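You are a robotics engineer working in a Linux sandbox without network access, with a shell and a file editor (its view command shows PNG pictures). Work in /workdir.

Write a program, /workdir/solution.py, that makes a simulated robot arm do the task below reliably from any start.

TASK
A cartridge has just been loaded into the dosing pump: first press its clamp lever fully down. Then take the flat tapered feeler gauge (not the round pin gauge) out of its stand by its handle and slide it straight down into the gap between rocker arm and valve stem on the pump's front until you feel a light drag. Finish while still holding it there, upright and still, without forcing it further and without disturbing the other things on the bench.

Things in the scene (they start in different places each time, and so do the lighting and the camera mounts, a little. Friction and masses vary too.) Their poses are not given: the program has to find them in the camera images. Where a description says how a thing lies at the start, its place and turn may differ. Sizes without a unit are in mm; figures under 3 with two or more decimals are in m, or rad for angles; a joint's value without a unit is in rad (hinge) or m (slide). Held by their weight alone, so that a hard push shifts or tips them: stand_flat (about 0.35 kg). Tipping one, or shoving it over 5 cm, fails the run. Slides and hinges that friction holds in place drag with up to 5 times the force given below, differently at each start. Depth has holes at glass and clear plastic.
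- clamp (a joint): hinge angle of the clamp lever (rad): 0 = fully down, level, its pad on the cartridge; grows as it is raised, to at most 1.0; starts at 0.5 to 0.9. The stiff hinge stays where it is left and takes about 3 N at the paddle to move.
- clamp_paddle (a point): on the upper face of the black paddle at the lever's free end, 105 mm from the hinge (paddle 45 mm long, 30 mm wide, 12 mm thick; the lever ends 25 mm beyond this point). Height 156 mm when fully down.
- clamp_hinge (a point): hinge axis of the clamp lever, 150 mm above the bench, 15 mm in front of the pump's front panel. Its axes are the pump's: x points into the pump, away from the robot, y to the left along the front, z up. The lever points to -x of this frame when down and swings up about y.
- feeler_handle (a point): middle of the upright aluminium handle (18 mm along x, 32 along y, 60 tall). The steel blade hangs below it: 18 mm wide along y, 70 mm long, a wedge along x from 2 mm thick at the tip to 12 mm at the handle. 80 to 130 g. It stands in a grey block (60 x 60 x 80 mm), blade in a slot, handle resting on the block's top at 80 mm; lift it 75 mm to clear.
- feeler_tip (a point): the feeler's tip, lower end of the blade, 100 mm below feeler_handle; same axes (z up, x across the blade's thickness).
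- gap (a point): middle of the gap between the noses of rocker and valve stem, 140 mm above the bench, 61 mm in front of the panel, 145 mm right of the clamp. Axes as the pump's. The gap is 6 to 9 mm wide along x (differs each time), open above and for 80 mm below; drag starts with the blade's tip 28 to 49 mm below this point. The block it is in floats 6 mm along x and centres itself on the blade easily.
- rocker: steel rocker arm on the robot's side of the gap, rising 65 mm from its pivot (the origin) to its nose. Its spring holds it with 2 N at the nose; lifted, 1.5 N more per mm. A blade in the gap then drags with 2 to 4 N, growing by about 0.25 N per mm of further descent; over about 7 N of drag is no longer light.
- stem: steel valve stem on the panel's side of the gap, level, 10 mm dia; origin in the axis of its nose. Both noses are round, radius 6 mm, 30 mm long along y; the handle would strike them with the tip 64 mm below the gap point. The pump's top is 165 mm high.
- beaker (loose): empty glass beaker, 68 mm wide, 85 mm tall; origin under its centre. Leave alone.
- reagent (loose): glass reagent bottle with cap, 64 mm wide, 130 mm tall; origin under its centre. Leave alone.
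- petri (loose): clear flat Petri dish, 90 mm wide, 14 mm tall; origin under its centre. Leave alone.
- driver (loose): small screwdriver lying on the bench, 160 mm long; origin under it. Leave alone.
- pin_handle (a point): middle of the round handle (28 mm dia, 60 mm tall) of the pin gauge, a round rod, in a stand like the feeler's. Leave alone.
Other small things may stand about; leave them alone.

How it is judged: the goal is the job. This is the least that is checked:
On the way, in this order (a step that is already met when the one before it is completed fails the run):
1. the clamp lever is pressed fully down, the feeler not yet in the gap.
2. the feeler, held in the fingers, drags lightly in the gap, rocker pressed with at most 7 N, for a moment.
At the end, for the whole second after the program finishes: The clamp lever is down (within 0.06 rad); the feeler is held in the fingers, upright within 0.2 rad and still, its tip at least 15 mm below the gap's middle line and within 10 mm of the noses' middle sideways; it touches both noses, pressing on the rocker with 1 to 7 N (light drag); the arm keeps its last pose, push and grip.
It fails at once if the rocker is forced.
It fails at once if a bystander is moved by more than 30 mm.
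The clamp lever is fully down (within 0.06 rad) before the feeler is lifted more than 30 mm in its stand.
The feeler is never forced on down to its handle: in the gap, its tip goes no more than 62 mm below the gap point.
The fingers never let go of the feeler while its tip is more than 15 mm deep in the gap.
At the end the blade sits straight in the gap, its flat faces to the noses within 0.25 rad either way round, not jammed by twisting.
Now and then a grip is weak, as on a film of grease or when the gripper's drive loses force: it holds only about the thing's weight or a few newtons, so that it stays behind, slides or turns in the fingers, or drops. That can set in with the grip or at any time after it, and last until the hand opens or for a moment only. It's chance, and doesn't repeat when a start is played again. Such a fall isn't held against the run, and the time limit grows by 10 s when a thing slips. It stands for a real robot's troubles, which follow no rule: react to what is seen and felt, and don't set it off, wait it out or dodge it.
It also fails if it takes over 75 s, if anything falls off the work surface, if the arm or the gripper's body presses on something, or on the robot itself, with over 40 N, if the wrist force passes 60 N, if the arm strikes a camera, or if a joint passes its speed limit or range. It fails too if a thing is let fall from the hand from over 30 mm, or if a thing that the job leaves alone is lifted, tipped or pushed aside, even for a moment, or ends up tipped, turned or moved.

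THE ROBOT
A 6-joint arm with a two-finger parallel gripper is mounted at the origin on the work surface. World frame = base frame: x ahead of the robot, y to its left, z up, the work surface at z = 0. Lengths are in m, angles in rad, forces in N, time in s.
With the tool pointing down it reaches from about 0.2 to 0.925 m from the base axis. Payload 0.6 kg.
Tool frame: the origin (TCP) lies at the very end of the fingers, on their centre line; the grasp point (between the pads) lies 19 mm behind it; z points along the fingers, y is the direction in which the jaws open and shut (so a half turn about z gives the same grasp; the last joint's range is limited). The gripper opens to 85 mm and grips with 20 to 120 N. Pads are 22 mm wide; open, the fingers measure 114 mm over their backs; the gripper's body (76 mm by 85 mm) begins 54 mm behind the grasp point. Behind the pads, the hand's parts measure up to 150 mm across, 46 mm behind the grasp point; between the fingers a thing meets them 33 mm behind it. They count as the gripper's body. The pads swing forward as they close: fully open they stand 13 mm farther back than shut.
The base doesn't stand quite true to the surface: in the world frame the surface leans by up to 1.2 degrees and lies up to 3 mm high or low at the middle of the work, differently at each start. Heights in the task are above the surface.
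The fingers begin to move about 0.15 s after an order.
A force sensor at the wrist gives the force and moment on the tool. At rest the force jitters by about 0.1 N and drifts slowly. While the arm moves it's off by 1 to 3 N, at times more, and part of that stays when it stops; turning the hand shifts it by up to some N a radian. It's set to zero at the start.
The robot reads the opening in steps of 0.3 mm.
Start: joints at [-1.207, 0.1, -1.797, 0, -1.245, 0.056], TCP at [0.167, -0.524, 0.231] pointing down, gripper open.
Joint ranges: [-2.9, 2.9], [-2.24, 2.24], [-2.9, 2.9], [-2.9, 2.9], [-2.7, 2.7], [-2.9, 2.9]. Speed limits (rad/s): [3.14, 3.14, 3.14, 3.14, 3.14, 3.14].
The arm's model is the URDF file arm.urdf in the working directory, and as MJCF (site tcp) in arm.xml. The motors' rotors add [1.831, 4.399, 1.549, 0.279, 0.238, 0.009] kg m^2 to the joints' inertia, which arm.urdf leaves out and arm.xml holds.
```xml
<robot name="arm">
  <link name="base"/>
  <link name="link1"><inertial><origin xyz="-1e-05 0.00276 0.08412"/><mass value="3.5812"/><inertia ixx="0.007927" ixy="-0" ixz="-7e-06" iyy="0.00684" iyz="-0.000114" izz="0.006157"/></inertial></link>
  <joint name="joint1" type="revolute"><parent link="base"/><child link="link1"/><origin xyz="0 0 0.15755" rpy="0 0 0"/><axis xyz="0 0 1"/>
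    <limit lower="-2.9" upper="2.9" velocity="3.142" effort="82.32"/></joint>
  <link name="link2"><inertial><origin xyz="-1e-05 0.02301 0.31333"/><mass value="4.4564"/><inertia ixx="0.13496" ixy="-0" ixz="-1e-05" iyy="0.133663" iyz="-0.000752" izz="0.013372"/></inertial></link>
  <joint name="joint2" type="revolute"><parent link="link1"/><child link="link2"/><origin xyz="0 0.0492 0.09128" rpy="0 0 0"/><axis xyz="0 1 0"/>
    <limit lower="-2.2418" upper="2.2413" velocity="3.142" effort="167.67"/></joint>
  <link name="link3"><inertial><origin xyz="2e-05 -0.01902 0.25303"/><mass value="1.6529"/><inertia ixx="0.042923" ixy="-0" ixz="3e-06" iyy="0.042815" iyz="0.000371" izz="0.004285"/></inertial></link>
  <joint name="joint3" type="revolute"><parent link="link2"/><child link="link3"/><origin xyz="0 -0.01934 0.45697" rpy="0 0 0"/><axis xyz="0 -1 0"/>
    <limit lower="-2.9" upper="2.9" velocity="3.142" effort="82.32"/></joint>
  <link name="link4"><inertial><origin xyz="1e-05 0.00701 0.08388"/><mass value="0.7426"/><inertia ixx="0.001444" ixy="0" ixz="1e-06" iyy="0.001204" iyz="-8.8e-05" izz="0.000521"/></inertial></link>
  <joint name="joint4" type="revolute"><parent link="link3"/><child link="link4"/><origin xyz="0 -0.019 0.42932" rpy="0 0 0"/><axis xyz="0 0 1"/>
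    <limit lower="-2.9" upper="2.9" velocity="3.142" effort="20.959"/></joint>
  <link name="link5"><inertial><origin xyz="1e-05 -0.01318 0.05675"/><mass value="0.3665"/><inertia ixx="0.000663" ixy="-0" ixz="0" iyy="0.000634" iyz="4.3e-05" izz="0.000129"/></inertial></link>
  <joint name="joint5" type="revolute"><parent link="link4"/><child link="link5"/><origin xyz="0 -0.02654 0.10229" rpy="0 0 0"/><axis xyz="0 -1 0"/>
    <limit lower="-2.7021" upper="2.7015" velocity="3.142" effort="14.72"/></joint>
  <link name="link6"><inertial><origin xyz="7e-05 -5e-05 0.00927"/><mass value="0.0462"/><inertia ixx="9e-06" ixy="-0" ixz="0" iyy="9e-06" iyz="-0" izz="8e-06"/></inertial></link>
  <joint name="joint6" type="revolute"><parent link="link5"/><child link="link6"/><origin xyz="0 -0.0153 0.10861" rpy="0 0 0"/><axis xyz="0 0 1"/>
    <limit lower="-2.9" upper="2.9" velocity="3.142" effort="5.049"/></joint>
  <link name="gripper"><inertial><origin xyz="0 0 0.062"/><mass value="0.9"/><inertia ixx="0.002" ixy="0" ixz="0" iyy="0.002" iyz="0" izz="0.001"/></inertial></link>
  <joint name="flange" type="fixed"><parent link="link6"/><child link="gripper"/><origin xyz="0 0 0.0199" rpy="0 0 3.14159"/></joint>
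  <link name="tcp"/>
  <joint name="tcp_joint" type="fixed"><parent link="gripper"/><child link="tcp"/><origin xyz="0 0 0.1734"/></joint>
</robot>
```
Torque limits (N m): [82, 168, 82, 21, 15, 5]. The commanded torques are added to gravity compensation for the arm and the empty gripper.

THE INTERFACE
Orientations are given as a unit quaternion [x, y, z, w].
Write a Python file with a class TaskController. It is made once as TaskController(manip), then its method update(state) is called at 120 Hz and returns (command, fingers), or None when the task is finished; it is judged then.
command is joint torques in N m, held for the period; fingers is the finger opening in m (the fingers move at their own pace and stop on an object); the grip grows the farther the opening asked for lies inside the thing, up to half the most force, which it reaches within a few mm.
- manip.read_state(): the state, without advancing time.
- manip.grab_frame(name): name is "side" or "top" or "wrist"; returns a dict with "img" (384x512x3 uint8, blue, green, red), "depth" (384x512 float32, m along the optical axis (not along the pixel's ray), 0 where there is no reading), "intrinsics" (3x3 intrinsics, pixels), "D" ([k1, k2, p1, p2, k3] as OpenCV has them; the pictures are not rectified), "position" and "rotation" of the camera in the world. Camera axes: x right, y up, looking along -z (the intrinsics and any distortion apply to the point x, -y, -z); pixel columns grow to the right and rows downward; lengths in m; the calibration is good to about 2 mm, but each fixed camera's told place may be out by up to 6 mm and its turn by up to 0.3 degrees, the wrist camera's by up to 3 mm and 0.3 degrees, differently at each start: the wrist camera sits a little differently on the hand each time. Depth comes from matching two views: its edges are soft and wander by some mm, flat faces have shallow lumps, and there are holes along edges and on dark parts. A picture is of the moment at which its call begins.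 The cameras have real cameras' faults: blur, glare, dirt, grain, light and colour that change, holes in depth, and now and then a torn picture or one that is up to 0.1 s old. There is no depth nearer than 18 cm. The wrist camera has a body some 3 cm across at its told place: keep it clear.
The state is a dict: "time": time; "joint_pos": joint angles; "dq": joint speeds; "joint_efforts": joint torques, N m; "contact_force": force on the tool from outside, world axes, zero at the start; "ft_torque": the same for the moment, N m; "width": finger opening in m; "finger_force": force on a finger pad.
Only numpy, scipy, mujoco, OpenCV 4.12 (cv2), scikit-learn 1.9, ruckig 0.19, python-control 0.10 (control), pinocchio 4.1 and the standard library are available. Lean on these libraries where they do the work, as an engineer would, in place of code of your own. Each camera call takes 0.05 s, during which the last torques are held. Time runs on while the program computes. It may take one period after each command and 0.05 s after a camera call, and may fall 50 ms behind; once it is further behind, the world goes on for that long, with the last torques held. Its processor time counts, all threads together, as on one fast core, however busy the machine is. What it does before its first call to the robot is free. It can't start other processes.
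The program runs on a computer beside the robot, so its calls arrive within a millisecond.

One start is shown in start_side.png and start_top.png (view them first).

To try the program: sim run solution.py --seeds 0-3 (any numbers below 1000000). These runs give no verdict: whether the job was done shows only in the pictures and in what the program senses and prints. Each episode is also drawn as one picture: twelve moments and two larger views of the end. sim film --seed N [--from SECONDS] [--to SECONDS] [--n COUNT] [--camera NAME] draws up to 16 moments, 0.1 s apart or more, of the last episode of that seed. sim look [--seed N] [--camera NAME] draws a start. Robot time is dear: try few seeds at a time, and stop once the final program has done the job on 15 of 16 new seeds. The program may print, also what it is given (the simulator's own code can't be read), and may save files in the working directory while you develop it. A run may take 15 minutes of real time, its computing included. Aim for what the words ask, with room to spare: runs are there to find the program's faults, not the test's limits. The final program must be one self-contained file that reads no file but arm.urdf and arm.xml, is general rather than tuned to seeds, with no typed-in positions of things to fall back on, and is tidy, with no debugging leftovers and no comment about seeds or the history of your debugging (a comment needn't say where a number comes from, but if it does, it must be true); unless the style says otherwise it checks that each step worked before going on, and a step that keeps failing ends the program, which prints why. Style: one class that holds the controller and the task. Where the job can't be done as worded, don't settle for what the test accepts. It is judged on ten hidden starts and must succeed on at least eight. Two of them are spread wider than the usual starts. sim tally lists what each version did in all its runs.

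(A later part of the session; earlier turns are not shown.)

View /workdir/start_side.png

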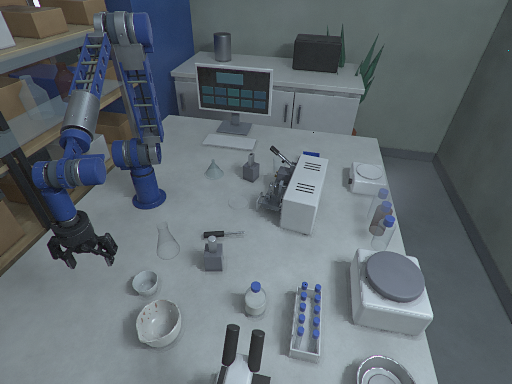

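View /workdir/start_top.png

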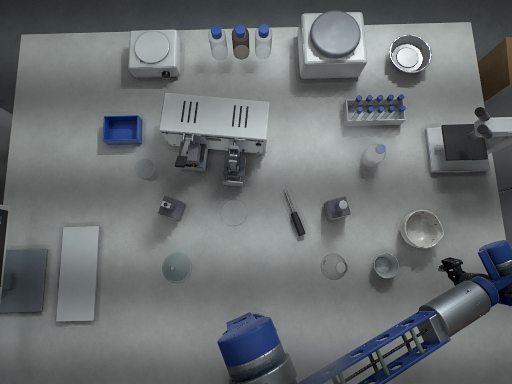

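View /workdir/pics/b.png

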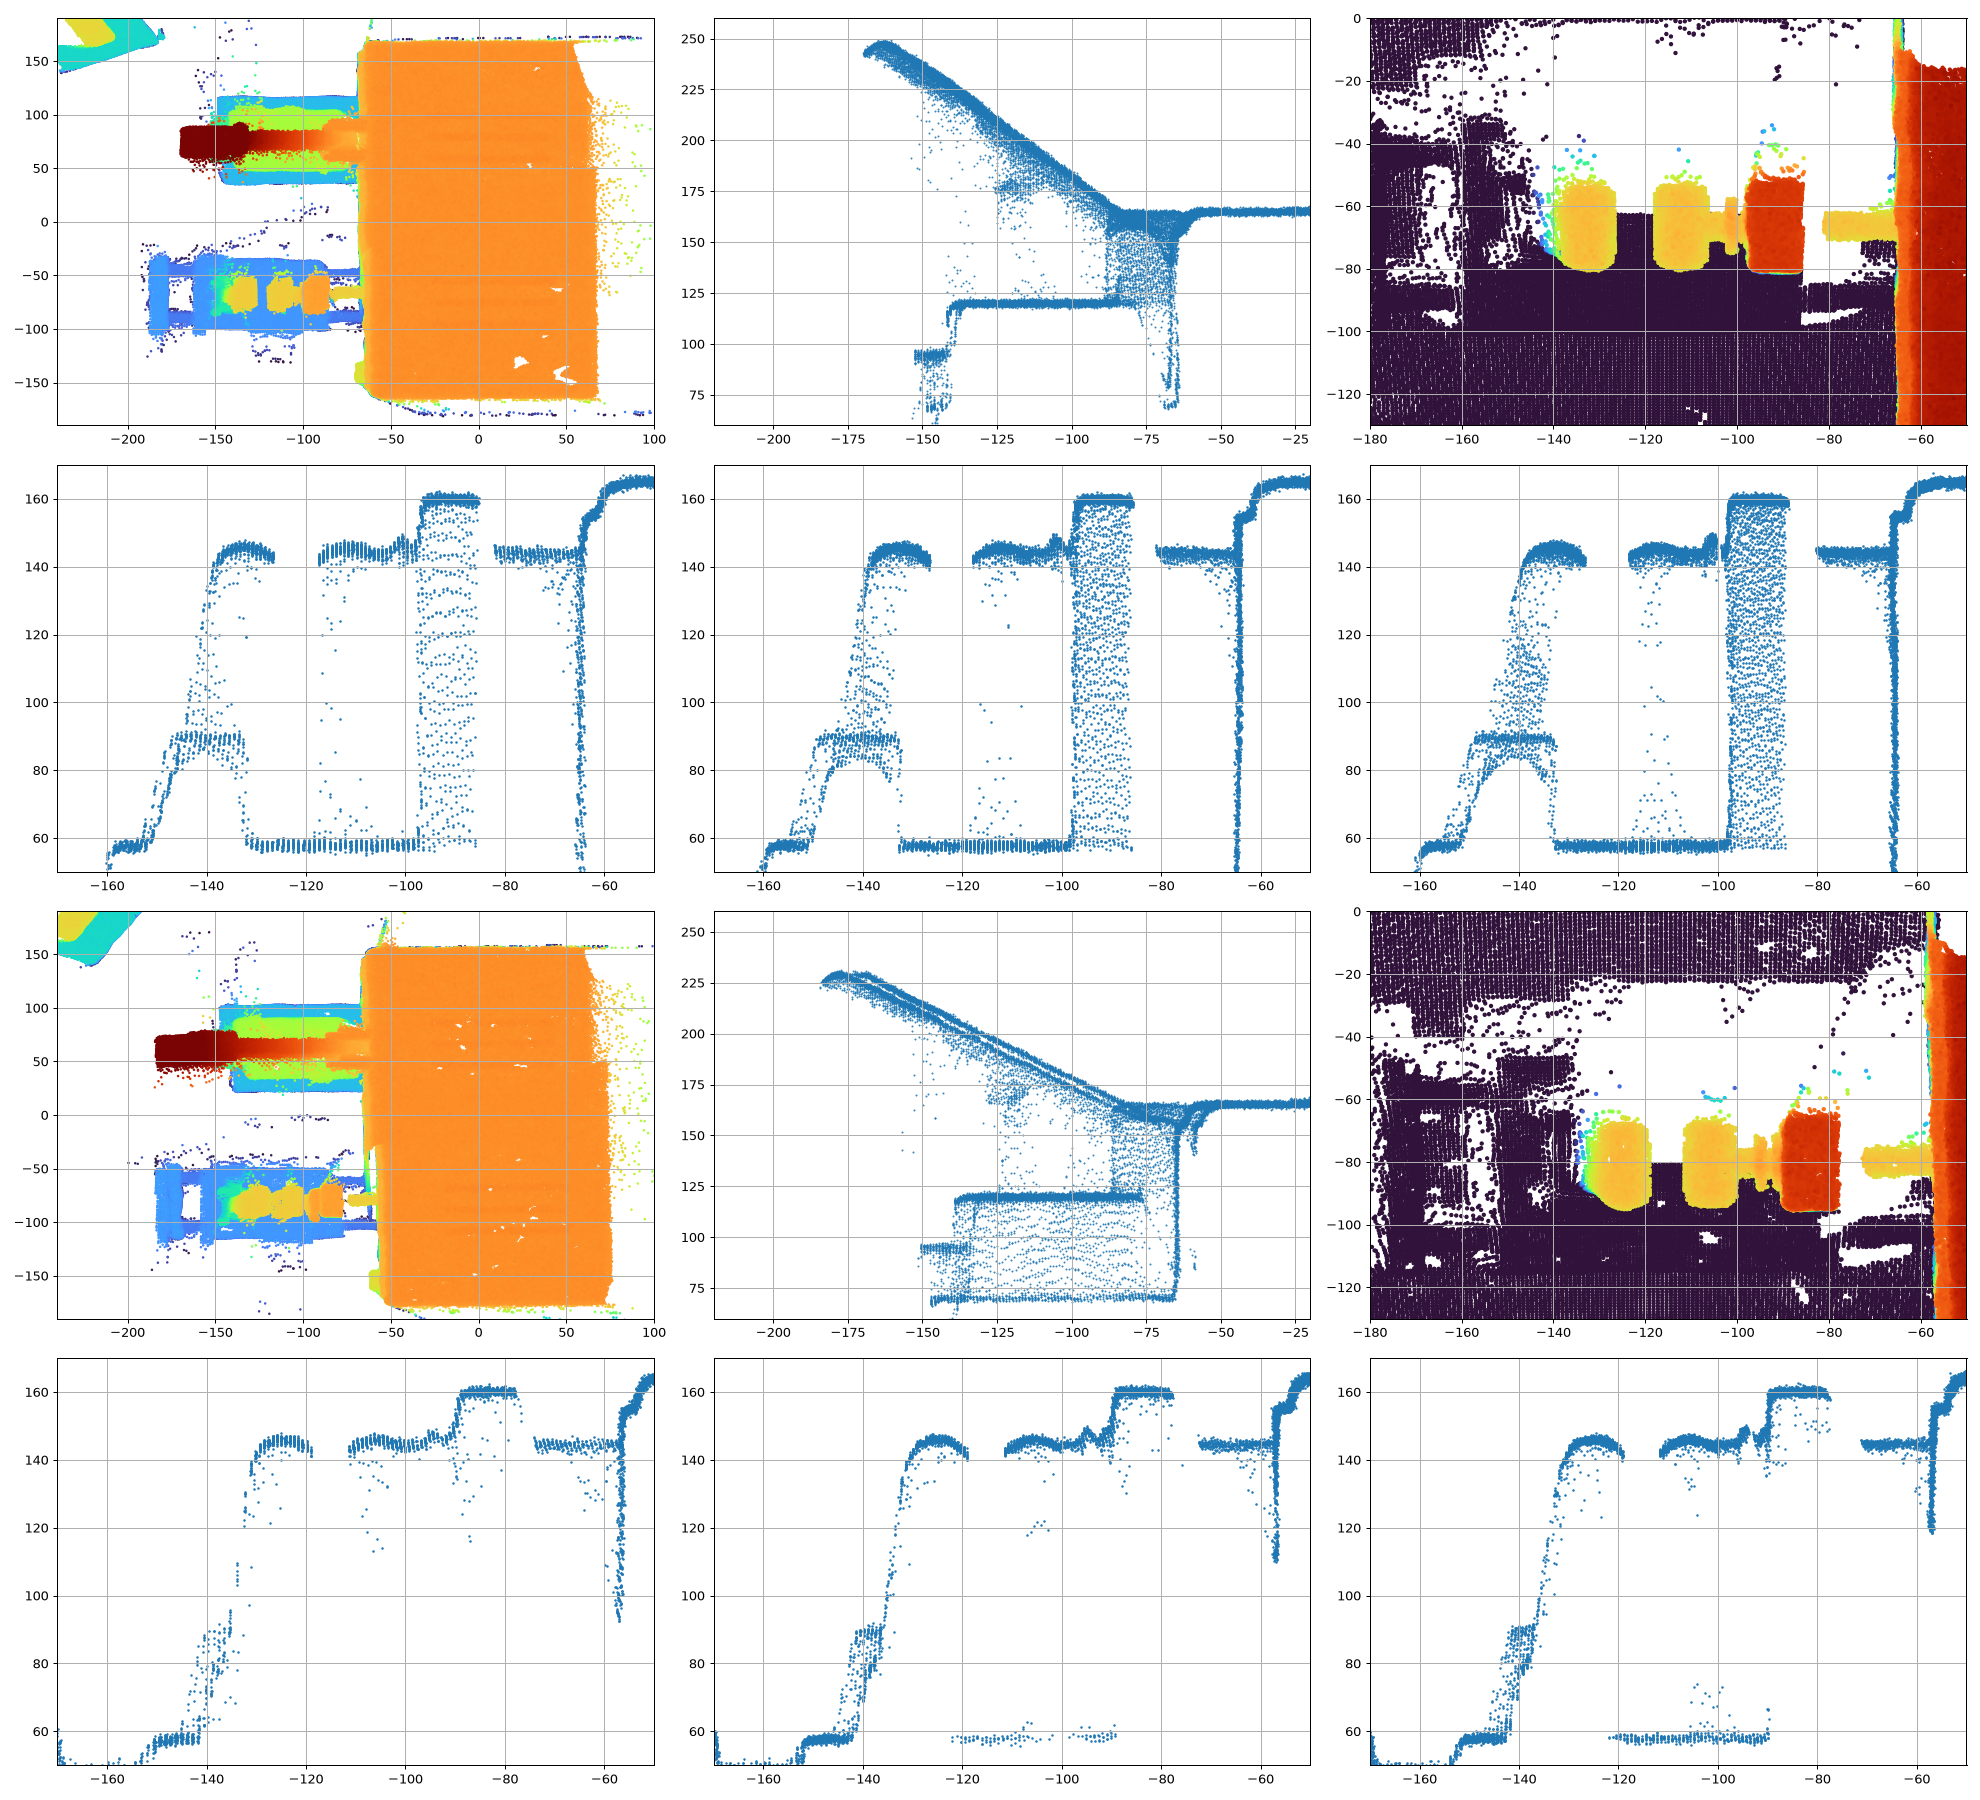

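```bash
cd /workdir; cat > solution.py <<'E'
"""Press the pump's clamp lever down, then slide the feeler gauge into the valve gap to a light drag."""
from collections import deque

import cv2
import mujoco
import numpy as np
from ruckig import InputParameter, Ruckig, Synchronization, Trajectory
from scipy import ndimage
from scipy.spatial.transform import Rotation

DT = 1 / 120
UP = np.array([0.0, 0.0, 1.0])

PUMP_TOP = 0.165
GAP_FROM_PUMP = np.array([-0.122, -0.070, 0.0])
GAP_HEIGHT = 0.140
HINGE_FROM_GAP = np.array([0.046, 0.145, 0.010])
PADDLE_RADIUS, PADDLE_FACE = 0.105, 0.006
STAND_TOP, HANDLE_TOP = 0.080, 0.140
FEELER_LENGTH = 0.130
GRIP_DEPTH = 0.040
FINGERTIP = 0.007
TRAVEL_HEIGHT = 0.32
BANDWIDTH = np.array([30.0, 30.0, 30.0, 40.0, 40.0, 60.0])


class StepFailed(Exception):
    """A step cannot be completed; the message says why."""


def turn(yaw):
    return Rotation.from_euler("z", yaw).as_matrix()


def pointing_down(yaw):
    """Tool orientation with the fingers down and the camera's side towards yaw."""
    return turn(yaw) @ np.diag([1.0, -1.0, -1.0])


def fit_plane(points, tolerances):
    """Coefficients of z = a x + b y + c through the points near z = 0."""
    design = np.c_[points[:, :2], np.ones(len(points))]
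    plane = np.zeros(3)
    for tolerance in tolerances:
        near = np.abs(points[:, 2] - design @ plane) < tolerance
        if near.sum() < 50:
            break
        plane = np.linalg.lstsq(design[near], points[near, 2], rcond=None)[0]
    return plane


def fit_rectangle(xy):
    """Centre, short side, long side and direction of the short side (within a quarter turn of +x)."""
    centre, (a, b), degrees = cv2.minAreaRect((xy * 1000).astype(np.float32))
    yaw = np.radians(degrees) + (np.pi / 2 if a > b else 0)
    return np.array(centre) / 1000, min(a, b) / 1000, max(a, b) / 1000, (yaw + np.pi / 2) % np.pi - np.pi / 2


def occupancy(xy, half):
    """Millimetre grid over a square about the origin, 1 where there are points."""
    return (np.histogram2d(*xy.T, bins=2 * half, range=[[-half / 1000, half / 1000]] * 2)[0] > 0).astype(np.float32)


class TaskController:
    def __init__(self, manip):
        self.manip = manip
        self.model = mujoco.MjModel.from_xml_path("arm.xml")
        self.model.opt.gravity[:] = 0
        self.model.opt.disableflags |= mujoco.mjtDisableBit.mjDSBL_CONSTRAINT
        self.data = mujoco.MjData(self.model)
        self.state = None
        self.q_ref = None
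        self.dq_ref = np.zeros(6)
        self.error_sum = np.zeros(6)
        self.fingers = 0.085
        self.forces = deque(maxlen=60)
        self.rays = {}
        self.bench_axes, self.bench_origin = np.eye(3), np.zeros(3)
        self.camera_offset = np.zeros(3)
        self.steps = self.task()

    # ---- Control ----

    def update(self, state):
        self.state = state
        self.forces.append(state["contact_force"] @ self.bench_axes)
        if self.q_ref is None:
            self.q_ref = np.array(state["joint_pos"])
        q_now = self.q_ref
        try:
            next(self.steps)
        except StopIteration:
            return None
        except StepFailed as why:
            print(f"Stopped: {why}")
            return None
        return self.torques(q_now, self.q_ref), self.fingers

    def torques(self, q_now, q_next):
        """Computed-torque PID that carries the joints from q_now to q_next in one period."""
        dq_ref = (q_next - q_now) / DT
        ddq_ref = np.clip((dq_ref - self.dq_ref) / DT, -10, 10)
        self.dq_ref = dq_ref
        error = q_now - self.state["joint_pos"]
        self.error_sum += error * DT
        w = BANDWIDTH
        self.data.qpos[:] = self.state["joint_pos"]
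        self.data.qvel[:] = self.state["dq"]
        self.data.qacc[:] = ddq_ref + w**2 * error + 1.5 * w * (dq_ref - self.state["dq"]) + 0.2 * w**3 * self.error_sum
        mujoco.mj_inverse(self.model, self.data)
        return self.data.qfrc_inverse.copy()

    def force(self, seconds):
        return np.mean(list(self.forces)[-round(seconds / DT):], axis=0)

    def pose(self, q=None):
        """Tool position and axes in the bench frame; by default those last commanded."""
        self.data.qpos[:] = self.q_ref if q is None else q
        mujoco.mj_kinematics(self.model, self.data)
        position, axes = self.data.site_xpos[0], self.data.site_xmat[0].reshape(3, 3)
        return (position - self.bench_origin) @ self.bench_axes, self.bench_axes.T @ axes

    def solve(self, position, axes, q, iterations=2):
        jacobian = np.zeros((6, 6))
        for _ in range(iterations):
            p, r = self.pose(q)
            mujoco.mj_comPos(self.model, self.data)
            mujoco.mj_jacSite(self.model, self.data, jacobian[:3], jacobian[3:], 0)
            error = np.array([position - p, Rotation.from_matrix(axes @ r.T).as_rotvec()]) @ self.bench_axes.T
            step = np.linalg.solve(jacobian.T @ jacobian + 1e-7 * np.eye(6), jacobian.T @ error.ravel())
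            q = q + step / max(1, np.abs(step).max() / 0.5)
        return q

    def joints_for(self, position, axes):
        """Elbow-up joint angles for a tool pose, or None if it is out of reach."""
        bearing = np.arctan2(position[1], position[0])
        q = np.array([bearing, 0.2, -1.7, 0, -1.24, bearing - np.arctan2(axes[1, 0], axes[0, 0])])
        q = (self.solve(position, axes, q, 12) + np.pi) % (2 * np.pi) - np.pi
        reached = np.linalg.norm(self.pose(q)[0] - position) < 1e-4
        return q if reached and np.all(np.abs(q) < self.model.jnt_range[:, 1] - 0.1) else None

    # ---- Motion ----

    def wait(self, seconds):
        for _ in range(round(seconds / DT)):
            yield

    @staticmethod
    def profile(start, goal, speed, acceleration):
        """Jerk-limited straight line from start to goal, one sample per period."""
        count = len(start)
        request, trajectory = InputParameter(count), Trajectory(count)
        request.current_position, request.target_position = list(start), list(goal)
        request.max_velocity, request.max_acceleration = list(speed), list(acceleration)
        request.max_jerk = [8 * a for a in acceleration]
        request.synchronization = Synchronization.Phase
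        Ruckig(count).calculate(request, trajectory)
        for tick in range(1, int(trajectory.duration / DT) + 2):
            yield np.array(trajectory.at_time(min(tick * DT, trajectory.duration))[0])

    def swing(self, position, axes, pace=1.0):
        """Move through free space along a straight line in joint space."""
        goal = self.joints_for(position, axes)
        if goal is None:
            raise StepFailed(f"the pose at {position.round(3)} is out of reach")
        speed, acceleration = np.array([1.2, 1, 1.2, 1.5, 1.5, 2.3]), np.array([2.5, 2, 2.5, 4, 4, 6])
        for self.q_ref in self.profile(self.q_ref, goal, speed * pace, acceleration * pace):
            yield

    def follow(self, path, length, speed, stop=None, acceleration=0.8):
        """Move the tool along path(0..1), keeping its axes. True if stop() ended the move."""
        axes = self.pose()[1]
        length = max(length, 1e-6)
        for (distance,) in self.profile([0], [length], [speed], [acceleration]):
            if stop and stop():
                return True
            self.q_ref = self.solve(path(distance / length), axes, self.q_ref)
            yield
        return False

    def shift(self, step, speed=0.25, stop=None):
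        start = self.pose()[0]
        return (yield from self.follow(lambda s: start + s * step, np.linalg.norm(step), speed, stop))

    def line(self, goal, speed=0.25, stop=None):
        return (yield from self.shift(goal - self.pose()[0], speed, stop))

    def rise(self, height=TRAVEL_HEIGHT):
        yield from self.shift(UP * max(0, height - self.pose()[0][2]))

    def pushed(self, limit):
        """A test for the wrist force having changed by more than limit from what it is now."""
        zero = self.force(0.1)
        return lambda: np.linalg.norm(self.force(0.03) - zero) > limit

    # ---- Seeing ----

    def cloud(self, camera):
        """A depth picture as bench-frame points, NaN where there is no reading."""
        frame = self.manip.grab_frame(camera)
        self.state = self.manip.read_state()
        depth = frame["depth"]
        if camera not in self.rays:
            pixels = np.indices(depth.shape)[::-1].reshape(2, -1).T.astype(np.float32)
            xy = cv2.undistortPoints(pixels[:, None].copy(), frame["intrinsics"], frame["D"])[:, 0]
            self.rays[camera] = np.c_[xy[:, 0], -xy[:, 1], -np.ones(len(xy))].astype(np.float32)
        axes = self.bench_axes.T @ Rotation.from_quat(frame["rotation"]).as_matrix()
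        origin = (frame["position"] - self.bench_origin) @ self.bench_axes
        if camera == "wrist":
            origin = origin + self.pose()[1] @ self.camera_offset
        points = (self.rays[camera] @ axes.T.astype(np.float32)) * np.where(depth > 0, depth, np.nan).reshape(-1, 1)
        return (points + origin.astype(np.float32)).reshape(*depth.shape, 3)

    def look(self, spot, frames=2):
        """Wrist-camera points near a spot, as offsets from the bench under it, and that point of the bench."""
        yield from self.wait(0.15)
        seen, floors = [], []
        for _ in range(frames):
            points = self.cloud("wrist").reshape(-1, 3)
            plane = fit_plane(points[::37], (0.02, 0.006, 0.003))
            points = points[np.hypot(points[:, 0] - spot[0], points[:, 1] - spot[1]) < 0.14]
            seen.append(np.c_[points[:, :2] - spot[:2], points[:, 2] - points[:, :2] @ plane[:2] - plane[2]])
            floors.append(plane @ [spot[0], spot[1], 1])
            yield
        return np.concatenate(seen), np.r_[spot[:2], np.mean(floors)]

    def level_bench(self):
        points = self.cloud("top")[::4, ::4].reshape(-1, 3)
        a, b, c = fit_plane(points[np.hypot(points[:, 0], points[:, 1]) < 0.9], (0.04, 0.02, 0.01, 0.006))
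        self.bench_axes = Rotation.align_vectors([[-a, -b, 1]], [UP])[0].as_matrix()
        self.bench_origin = UP * c
        yield

    def survey(self):
        """The pump's centre and yaw, and the places of the gauge stands, from the top camera."""
        for _ in range(4):
            points = self.cloud("top")
            pump = self.find_pump(points)
            yield
            stands = self.find_stands(points)
            yield
            if pump and len(stands) >= 2:
                break
        if not pump or not stands:
            raise StepFailed("the top camera does not show the pump and a gauge stand")
        return *pump, stands

    @staticmethod
    def find_pump(points):
        level = np.abs(points[..., 2] - PUMP_TOP) < 0.010
        mask = cv2.morphologyEx(level.astype(np.uint8), cv2.MORPH_CLOSE, np.ones((3, 3)))
        disc = cv2.getStructuringElement(cv2.MORPH_ELLIPSE, (13, 13))
        labels, _ = ndimage.label(cv2.morphologyEx(mask, cv2.MORPH_OPEN, disc))
        for label in np.argsort(-np.bincount(labels.ravel())[1:])[:4] + 1:
            centre, short, long, yaw = fit_rectangle(points[(labels == label) & level][:, :2])
            if 0.11 < short < 0.17 and 0.30 < long < 0.37:
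                return np.r_[centre, 0], yaw
        return None

    @staticmethod
    def find_stands(points):
        """Blocks with a handle on top, the one with the most oblong handle first."""
        labels, _ = ndimage.label(points[..., 2] > 0.062)
        found = []
        for label, box in enumerate(ndimage.find_objects(labels), 1):
            part = points[box][labels[box] == label]
            handle = part[part[:, 2] > HANDLE_TOP - 0.015, :2]
            if not 120 < len(part) < 900 or len(handle) < 10 or part[:, 2].max() > HANDLE_TOP + 0.025:
                continue
            _, short, long, _ = fit_rectangle(part[:, :2])
            block_share = np.mean(np.abs(part[:, 2] - STAND_TOP) < 0.010)
            if short > 0.045 and long < 0.09 and block_share > 0.3:
                spread = np.linalg.eigvalsh(np.cov(handle.T))
                found.append((spread[0] / spread[1], np.r_[np.median(handle, axis=0), 0]))
        return [place for _, place in sorted(found, key=lambda item: item[0])]

    @staticmethod
    def find_gap(points):
        """Middle and width of the gap between the two noses, from points in the pump's axes."""
        xy = points[np.abs(points[:, 2] - GAP_HEIGHT - 0.004) < 0.006, :2]
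        template = np.full((40, 40), -1, np.float32)
        template[4:16, 5:35] = template[24:36, 5:35] = 1
        template[36:, 12:28] = 0
        score = cv2.matchTemplate(occupancy(xy, 45), template, cv2.TM_CCORR)
        if score.max() < 250:
            return None
        centre = (np.array(np.unravel_index(score.argmax(), score.shape)) - 25) / 1000
        xy = xy[np.all(np.abs(xy - centre) < [0.014, 0.019], axis=1)]
        rocker = np.percentile(xy[xy[:, 0] < centre[0], 0], 98)
        stem = np.percentile(xy[xy[:, 0] > centre[0], 0], 2)
        return np.array([(rocker + stem) / 2, np.percentile(xy[:, 1], [2, 98]).mean(), GAP_HEIGHT]), stem - rocker

    @staticmethod
    def find_handle(points):
        """Middle of the top and yaw of a flat handle standing in its block, or None."""
        points = points[np.hypot(points[:, 0], points[:, 1]) < 0.05]
        top = points[np.abs(points[:, 2] - HANDLE_TOP) < 0.003, :2]
        if len(top) < 200:
            return None
        top = top[np.linalg.norm(top - np.median(top, axis=0), axis=1) < 0.025]
        _, _, _, yaw = fit_rectangle(top)
        axes = turn(yaw)[:2, :2]
        low, high = np.percentile(top @ axes, [1, 99], axis=0)
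        print("handle", (high - low).round(4), yaw, len(top))
        if np.any(np.abs(high - low - [0.018, 0.032]) > 0.0045):
            return None
        return np.r_[axes @ (low + high) / 2, HANDLE_TOP], yaw

    # ---- The task ----

    def task(self):
        yield from self.level_bench()
        centre, self.pump_yaw, stands = yield from self.survey()
        self.pump_axes = turn(self.pump_yaw)
        self.fingers = 0.085
        yield from self.rise()
        yield from self.measure_gap(centre + self.pump_axes @ GAP_FROM_PUMP)
        yield from self.close_clamp()
        yield from self.take_feeler(stands)
        yield from self.gauge()

    def measure_gap(self, guess):
        """See the gap from both sides: the mean is its place, the difference is the camera's mounting error."""
        places, views = [], []
        for side in (-1, 1):
            axes = pointing_down(self.pump_yaw + side * np.pi / 2)
            yield from self.swing(guess + UP * TRAVEL_HEIGHT - axes @ [0.0, -0.015, 0], axes)
            yield from self.shift(UP * -0.05)
            for _ in range(3):
                points, floor = yield from self.look(guess)
                found = self.find_gap(points @ self.pump_axes)
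                if found:
                    break
            else:
                raise StepFailed("the gap between rocker and stem is not to be seen")
            print("gap", found)
            places.append(floor + self.pump_axes @ found[0])
            views.append(axes)
            yield from self.rise()
        self.gap = np.mean(places, axis=0)
        self.camera_offset = (self.gap - places[0]) @ views[0] * [1, 1, 0]
        print("gap", self.gap, "camera", self.camera_offset)

    def lever_angle(self, hinge):
        for _ in range(3):
            points, floor = yield from self.look(hinge)
            local = (points + floor - hinge) @ self.pump_axes
            radius = np.hypot(local[:, 0], local[:, 2])
            lever = local[(np.abs(local[:, 1]) < 0.025) & (radius > 0.05) & (radius < 0.125)
                          & (local[:, 0] < -0.02) & (local[:, 2] > -0.005)]
            if len(lever) > 200:
                angles = np.arctan2(lever[:, 2], -lever[:, 0]) - PADDLE_FACE / np.hypot(lever[:, 0], lever[:, 2])
                print("lever", np.percentile(angles, [25, 50, 75]), np.percentile(lever[:, 1], [2, 98]))
                return np.median(angles)
        raise StepFailed("the clamp lever is not to be seen")

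    def close_clamp(self):
        hinge = self.gap + self.pump_axes @ HINGE_FROM_GAP

        def over_paddle(angle):
            c, s = np.cos(angle), np.sin(angle)
            return hinge + self.pump_axes @ [PADDLE_FACE * s - PADDLE_RADIUS * c + FINGERTIP * min(1, max(0, 4 * angle)),
                                             0, PADDLE_RADIUS * s + PADDLE_FACE * c]

        self.fingers = 0.085
        yield from self.line(np.r_[over_paddle(0.5)[:2], TRAVEL_HEIGHT])
        angle = yield from self.lever_angle(hinge)
        for _ in range(3):
            start = angle + 0.12
            self.fingers = 0.0
            yield from self.wait(0.5)
            yield from self.line(over_paddle(start) + UP * 0.005)
            yield from self.wait(0.1)
            zero = self.force(0.1)
            too_hard = self.pushed(35)
            yield from self.follow(lambda s: over_paddle(start + s * (0.07 - start)), PADDLE_RADIUS * (start - 0.07), 0.06, too_hard)
            limit = np.clip(np.linalg.norm(self.force(0.3) - zero) + 10, 15, 30)
            hit = yield from self.shift(UP * -0.014, 0.012, lambda: np.linalg.norm(self.force(0.025) - zero) > limit)
            print("press", hit, limit, self.pose(self.state["joint_pos"])[0] - over_paddle(0))
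            yield from self.shift(UP * 0.02)
            self.fingers = 0.085
            yield from self.rise(0.28)
            angle = yield from self.lever_angle(hinge)
            if angle < 0.03:
                return
        raise StepFailed(f"the clamp lever stays {angle:.2f} rad up")

    def take_feeler(self, stands):
        for place in stands:
            axes = pointing_down(np.arctan2(place[1], place[0]))
            yield from self.swing(place + UP * 0.27 - axes @ [0.03, -0.015, 0], axes)
            points, floor = yield from self.look(place)
            found = self.find_handle(points)
            if found:
                break
        else:
            raise StepFailed("no stand holds a flat handle")
        top, yaw = floor + found[0], found[1]
        options = [pointing_down(yaw + side * np.pi / 2) for side in (-1, 1)]
        options = [(self.joints_for(top, axes), axes) for axes in options]
        _, axes = min(((q, axes) for q, axes in options if q is not None), key=lambda o: abs(o[0][5]))
        self.fingers = 0.05
        yield from self.swing(top + UP * 0.09, axes)
        points, floor = yield from self.look(top)
        found = self.find_handle(points)
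        print("again", floor + found[0] - top, found[1] - yaw)
        top = floor + found[0]
        yield from self.line(top + UP * 0.02)
        yield from self.wait(0.1)
        yield from self.line(top - UP * GRIP_DEPTH, 0.08, self.pushed(8))
        self.fingers = 0.0
        yield from self.wait(0.9)
        print("grip", self.state["width"], self.state["finger_force"], self.force(0.1))
        yield from self.shift(UP * 0.025, 0.06)
        yield from self.look(top)
        yield from self.shift(UP * 0.06, 0.1)
        yield from self.rise(0.29)
        yield from self.look(top)

    def gauge(self):
        above = self.gap + UP * (FEELER_LENGTH - GRIP_DEPTH + 0.02)
        options = [pointing_down(self.pump_yaw + side * np.pi / 2) for side in (-1, 1)]
        axes = min(options, key=lambda axes: abs(self.joints_for(above, axes)[5] - self.q_ref[5]))
        yield from self.swing(above + UP * 0.04, axes, 0.6)
        yield from self.look(self.gap)
        yield from self.line(above)
        yield from self.look(self.gap)
        yield from self.wait(0.3)
        zero = self.force(0.25)
        yield from self.shift(UP * -0.075, 0.012, lambda: (self.force(0.1) - zero)[2] > 1.5)
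        print("onset", self.pose()[0] - above + UP * 0.02)
        yield from self.shift(UP * -0.004, 0.008)
        yield from self.wait(1.5)
        print("drag", self.force(0.25) - zero)
        yield from self.look(self.gap)
E
cat > dev/log.py <<'E'
import sys, os, pickle, time, numpy as np
sys.path.insert(0,'/workdir')
import solution
class Spy:
    def __init__(s,m,c): s.m=m; s.c=c; s.fr=[]
    def read_state(s): return s.m.read_state()
    def grab_frame(s,n):
        f=s.m.grab_frame(n); s.fr.append(dict(f,name=n,t=s.c.state['time'],q=s.c.state['joint_pos'],off=s.c.camera_offset.copy())); return f
class TaskController(solution.TaskController):
    def __init__(s,m):
        super().__init__(Spy(m,s)); s.log=[]
    def update(s,st):
        r=super().update(st)
        s.log.append(np.r_[st['time'],st['contact_force'],st['ft_torque'],st['width'],st['finger_force'],s.pose(st['joint_pos'])[0],s.pose()[0],st['joint_pos']])
        if r is None:
            n=f"{int(abs(s.gap[0]*1e4)) if hasattr(s,'gap') else 0}_{os.urandom(1).hex()}"; print('log',n,'t',st['time'])
            pickle.dump(dict(log=np.array(s.log),fr=s.manip.fr,**{k:v for k,v in vars(s).items() if isinstance(v,(np.ndarray,float))}),open(f'/workdir/data/r{n}.pkl','wb'))
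        return r
E
sim run dev/log.py --seeds 0-2
```

```text
seed 0: ran (35.01 s)
  peaks (forces smoothed over 0.04 s; joint_speed as a share of its limit): {'wrist_N': 21.82, 'joint_speed': 0.7}
  printed:
    gap (array([ 0.00352149, -0.00044081,  0.14      ]), np.float64(0.00882868217918083))
    gap (array([ 0.002682 , -0.0036909,  0.14     ]), np.float64(0.009568276957663067))
    gap [ 0.48513085 -0.0046955   0.13397395] camera [0.00162504 0.00041975 0.        ]
    lever [0.79998645 0.81366699 0.81964812] [-0.01470443  0.01440969]
    press True 22.231906870212406 [ 0.00220094 -0.00024778 -0.00179941]
    lever [-0.02405778 -0.01435395 -0.00812193] [-0.01348143  0.01347147]
    handle [0.0164 0.0296] 0.26201468772852543 1862
    handle [0.0167 0.0297] 0.27135004938990526 1976
    again [ 8.15012255e-04 -3.62387705e-05 -5.83068908e-05] 0.009335361661379826
    grip 0.01749 60.7107138633728 [-0.02708208 -3.60054422  2.48781386]
    onset [-9.99200722e-15  3.00107161e-16 -5.02803848e-02]
    drag [ 0.04510123 -0.05593973  2.17711816]
    log 4851_de t 33.7083
seed 1: ran (33.56 s)
  peaks (forces smoothed over 0.04 s; joint_speed as a share of its limit): {'wrist_N': 19.07, 'joint_speed': 0.69}
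  printed:
    gap (array([ 0.00525884, -0.00978577,  0.14      ]), np.float64(0.007928165788449045))
    gap (array([-0.00025192, -0.01328747,  0.14      ]), np.float64(0.008044932406928043))
    gap [ 0.60454228 -0.02252214  0.14019277] camera [0.00175085 0.00275538 0.        ]
    lever [0.59734289 0.60828729 0.61440892] [-0.01342142  0.01435809]
    press True 19.283579559535905 [ 0.00211001  0.0004922  -0.00092206]
    lever [-0.02310963 -0.0134737  -0.00701623] [-0.01346145  0.01284971]
    handle [0.0173 0.0297] -0.3141528737723629 1814
    handle [0.017  0.0299] -0.3063395586082338 1862
    again [ 1.63295351e-05 -4.80118725e-04  1.02939357e-04] 0.007813315164129087
    grip 0.01749 60.536155700683594 [-0.56130624  3.02447447  3.69499183]
    onset [-8.88178420e-15  3.64291930e-16 -4.04803848e-02]
    drag [-6.52920023 -1.1953001   1.71671418]
    log 6045_e8 t 32.2583
seed 2: ran (34.59 s)
  peaks (forces smoothed over 0.04 s; joint_speed as a share of its limit): {'wrist_N': 13.79, 'joint_speed': 0.69}
  printed:
    gap (array([-0.00374402, -0.00375874,  0.14      ]), np.float64(0.008637552700293085))
    gap (array([-0.0035595 , -0.00769018,  0.14      ]), np.float64(0.008757770718918624))
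    gap [ 0.4963631  -0.17924339  0.1396421 ] camera [ 1.96571988e-03 -9.22604477e-05  0.00000000e+00]
    lever [0.69867385 0.71502898 0.72213852] [-0.01413342  0.01361077]
    press True 15.062285009771637 [ 0.00250395 -0.00057913 -0.00119259]
    lever [-0.02040916 -0.01125198 -0.00521837] [-0.01407745  0.01219902]
    handle [0.0169 0.0295] 0.05949863898697694 1875
    handle [0.0167 0.0296] 0.05995607019371185 2311
    again [ 3.42854939e-04 -4.02620509e-04 -5.95161199e-05] 0.0004574312067349151
    grip 0.01749 60.723509788513184 [-0.31074455  0.80231117  3.11004713]
    onset [-8.60422844e-15  3.41393580e-15 -4.71803848e-02]
    drag [-0.17429462 -0.07880224  1.88385501]
    log 4963_1c t 33.2917
seed 0 drawn, picture: /workdir/pics/film_11_0.png
seed 1 drawn, picture: /workdir/pics/film_11_1.png
seed 2 drawn, picture: /workdir/pics/film_11_2.png
3 run
```

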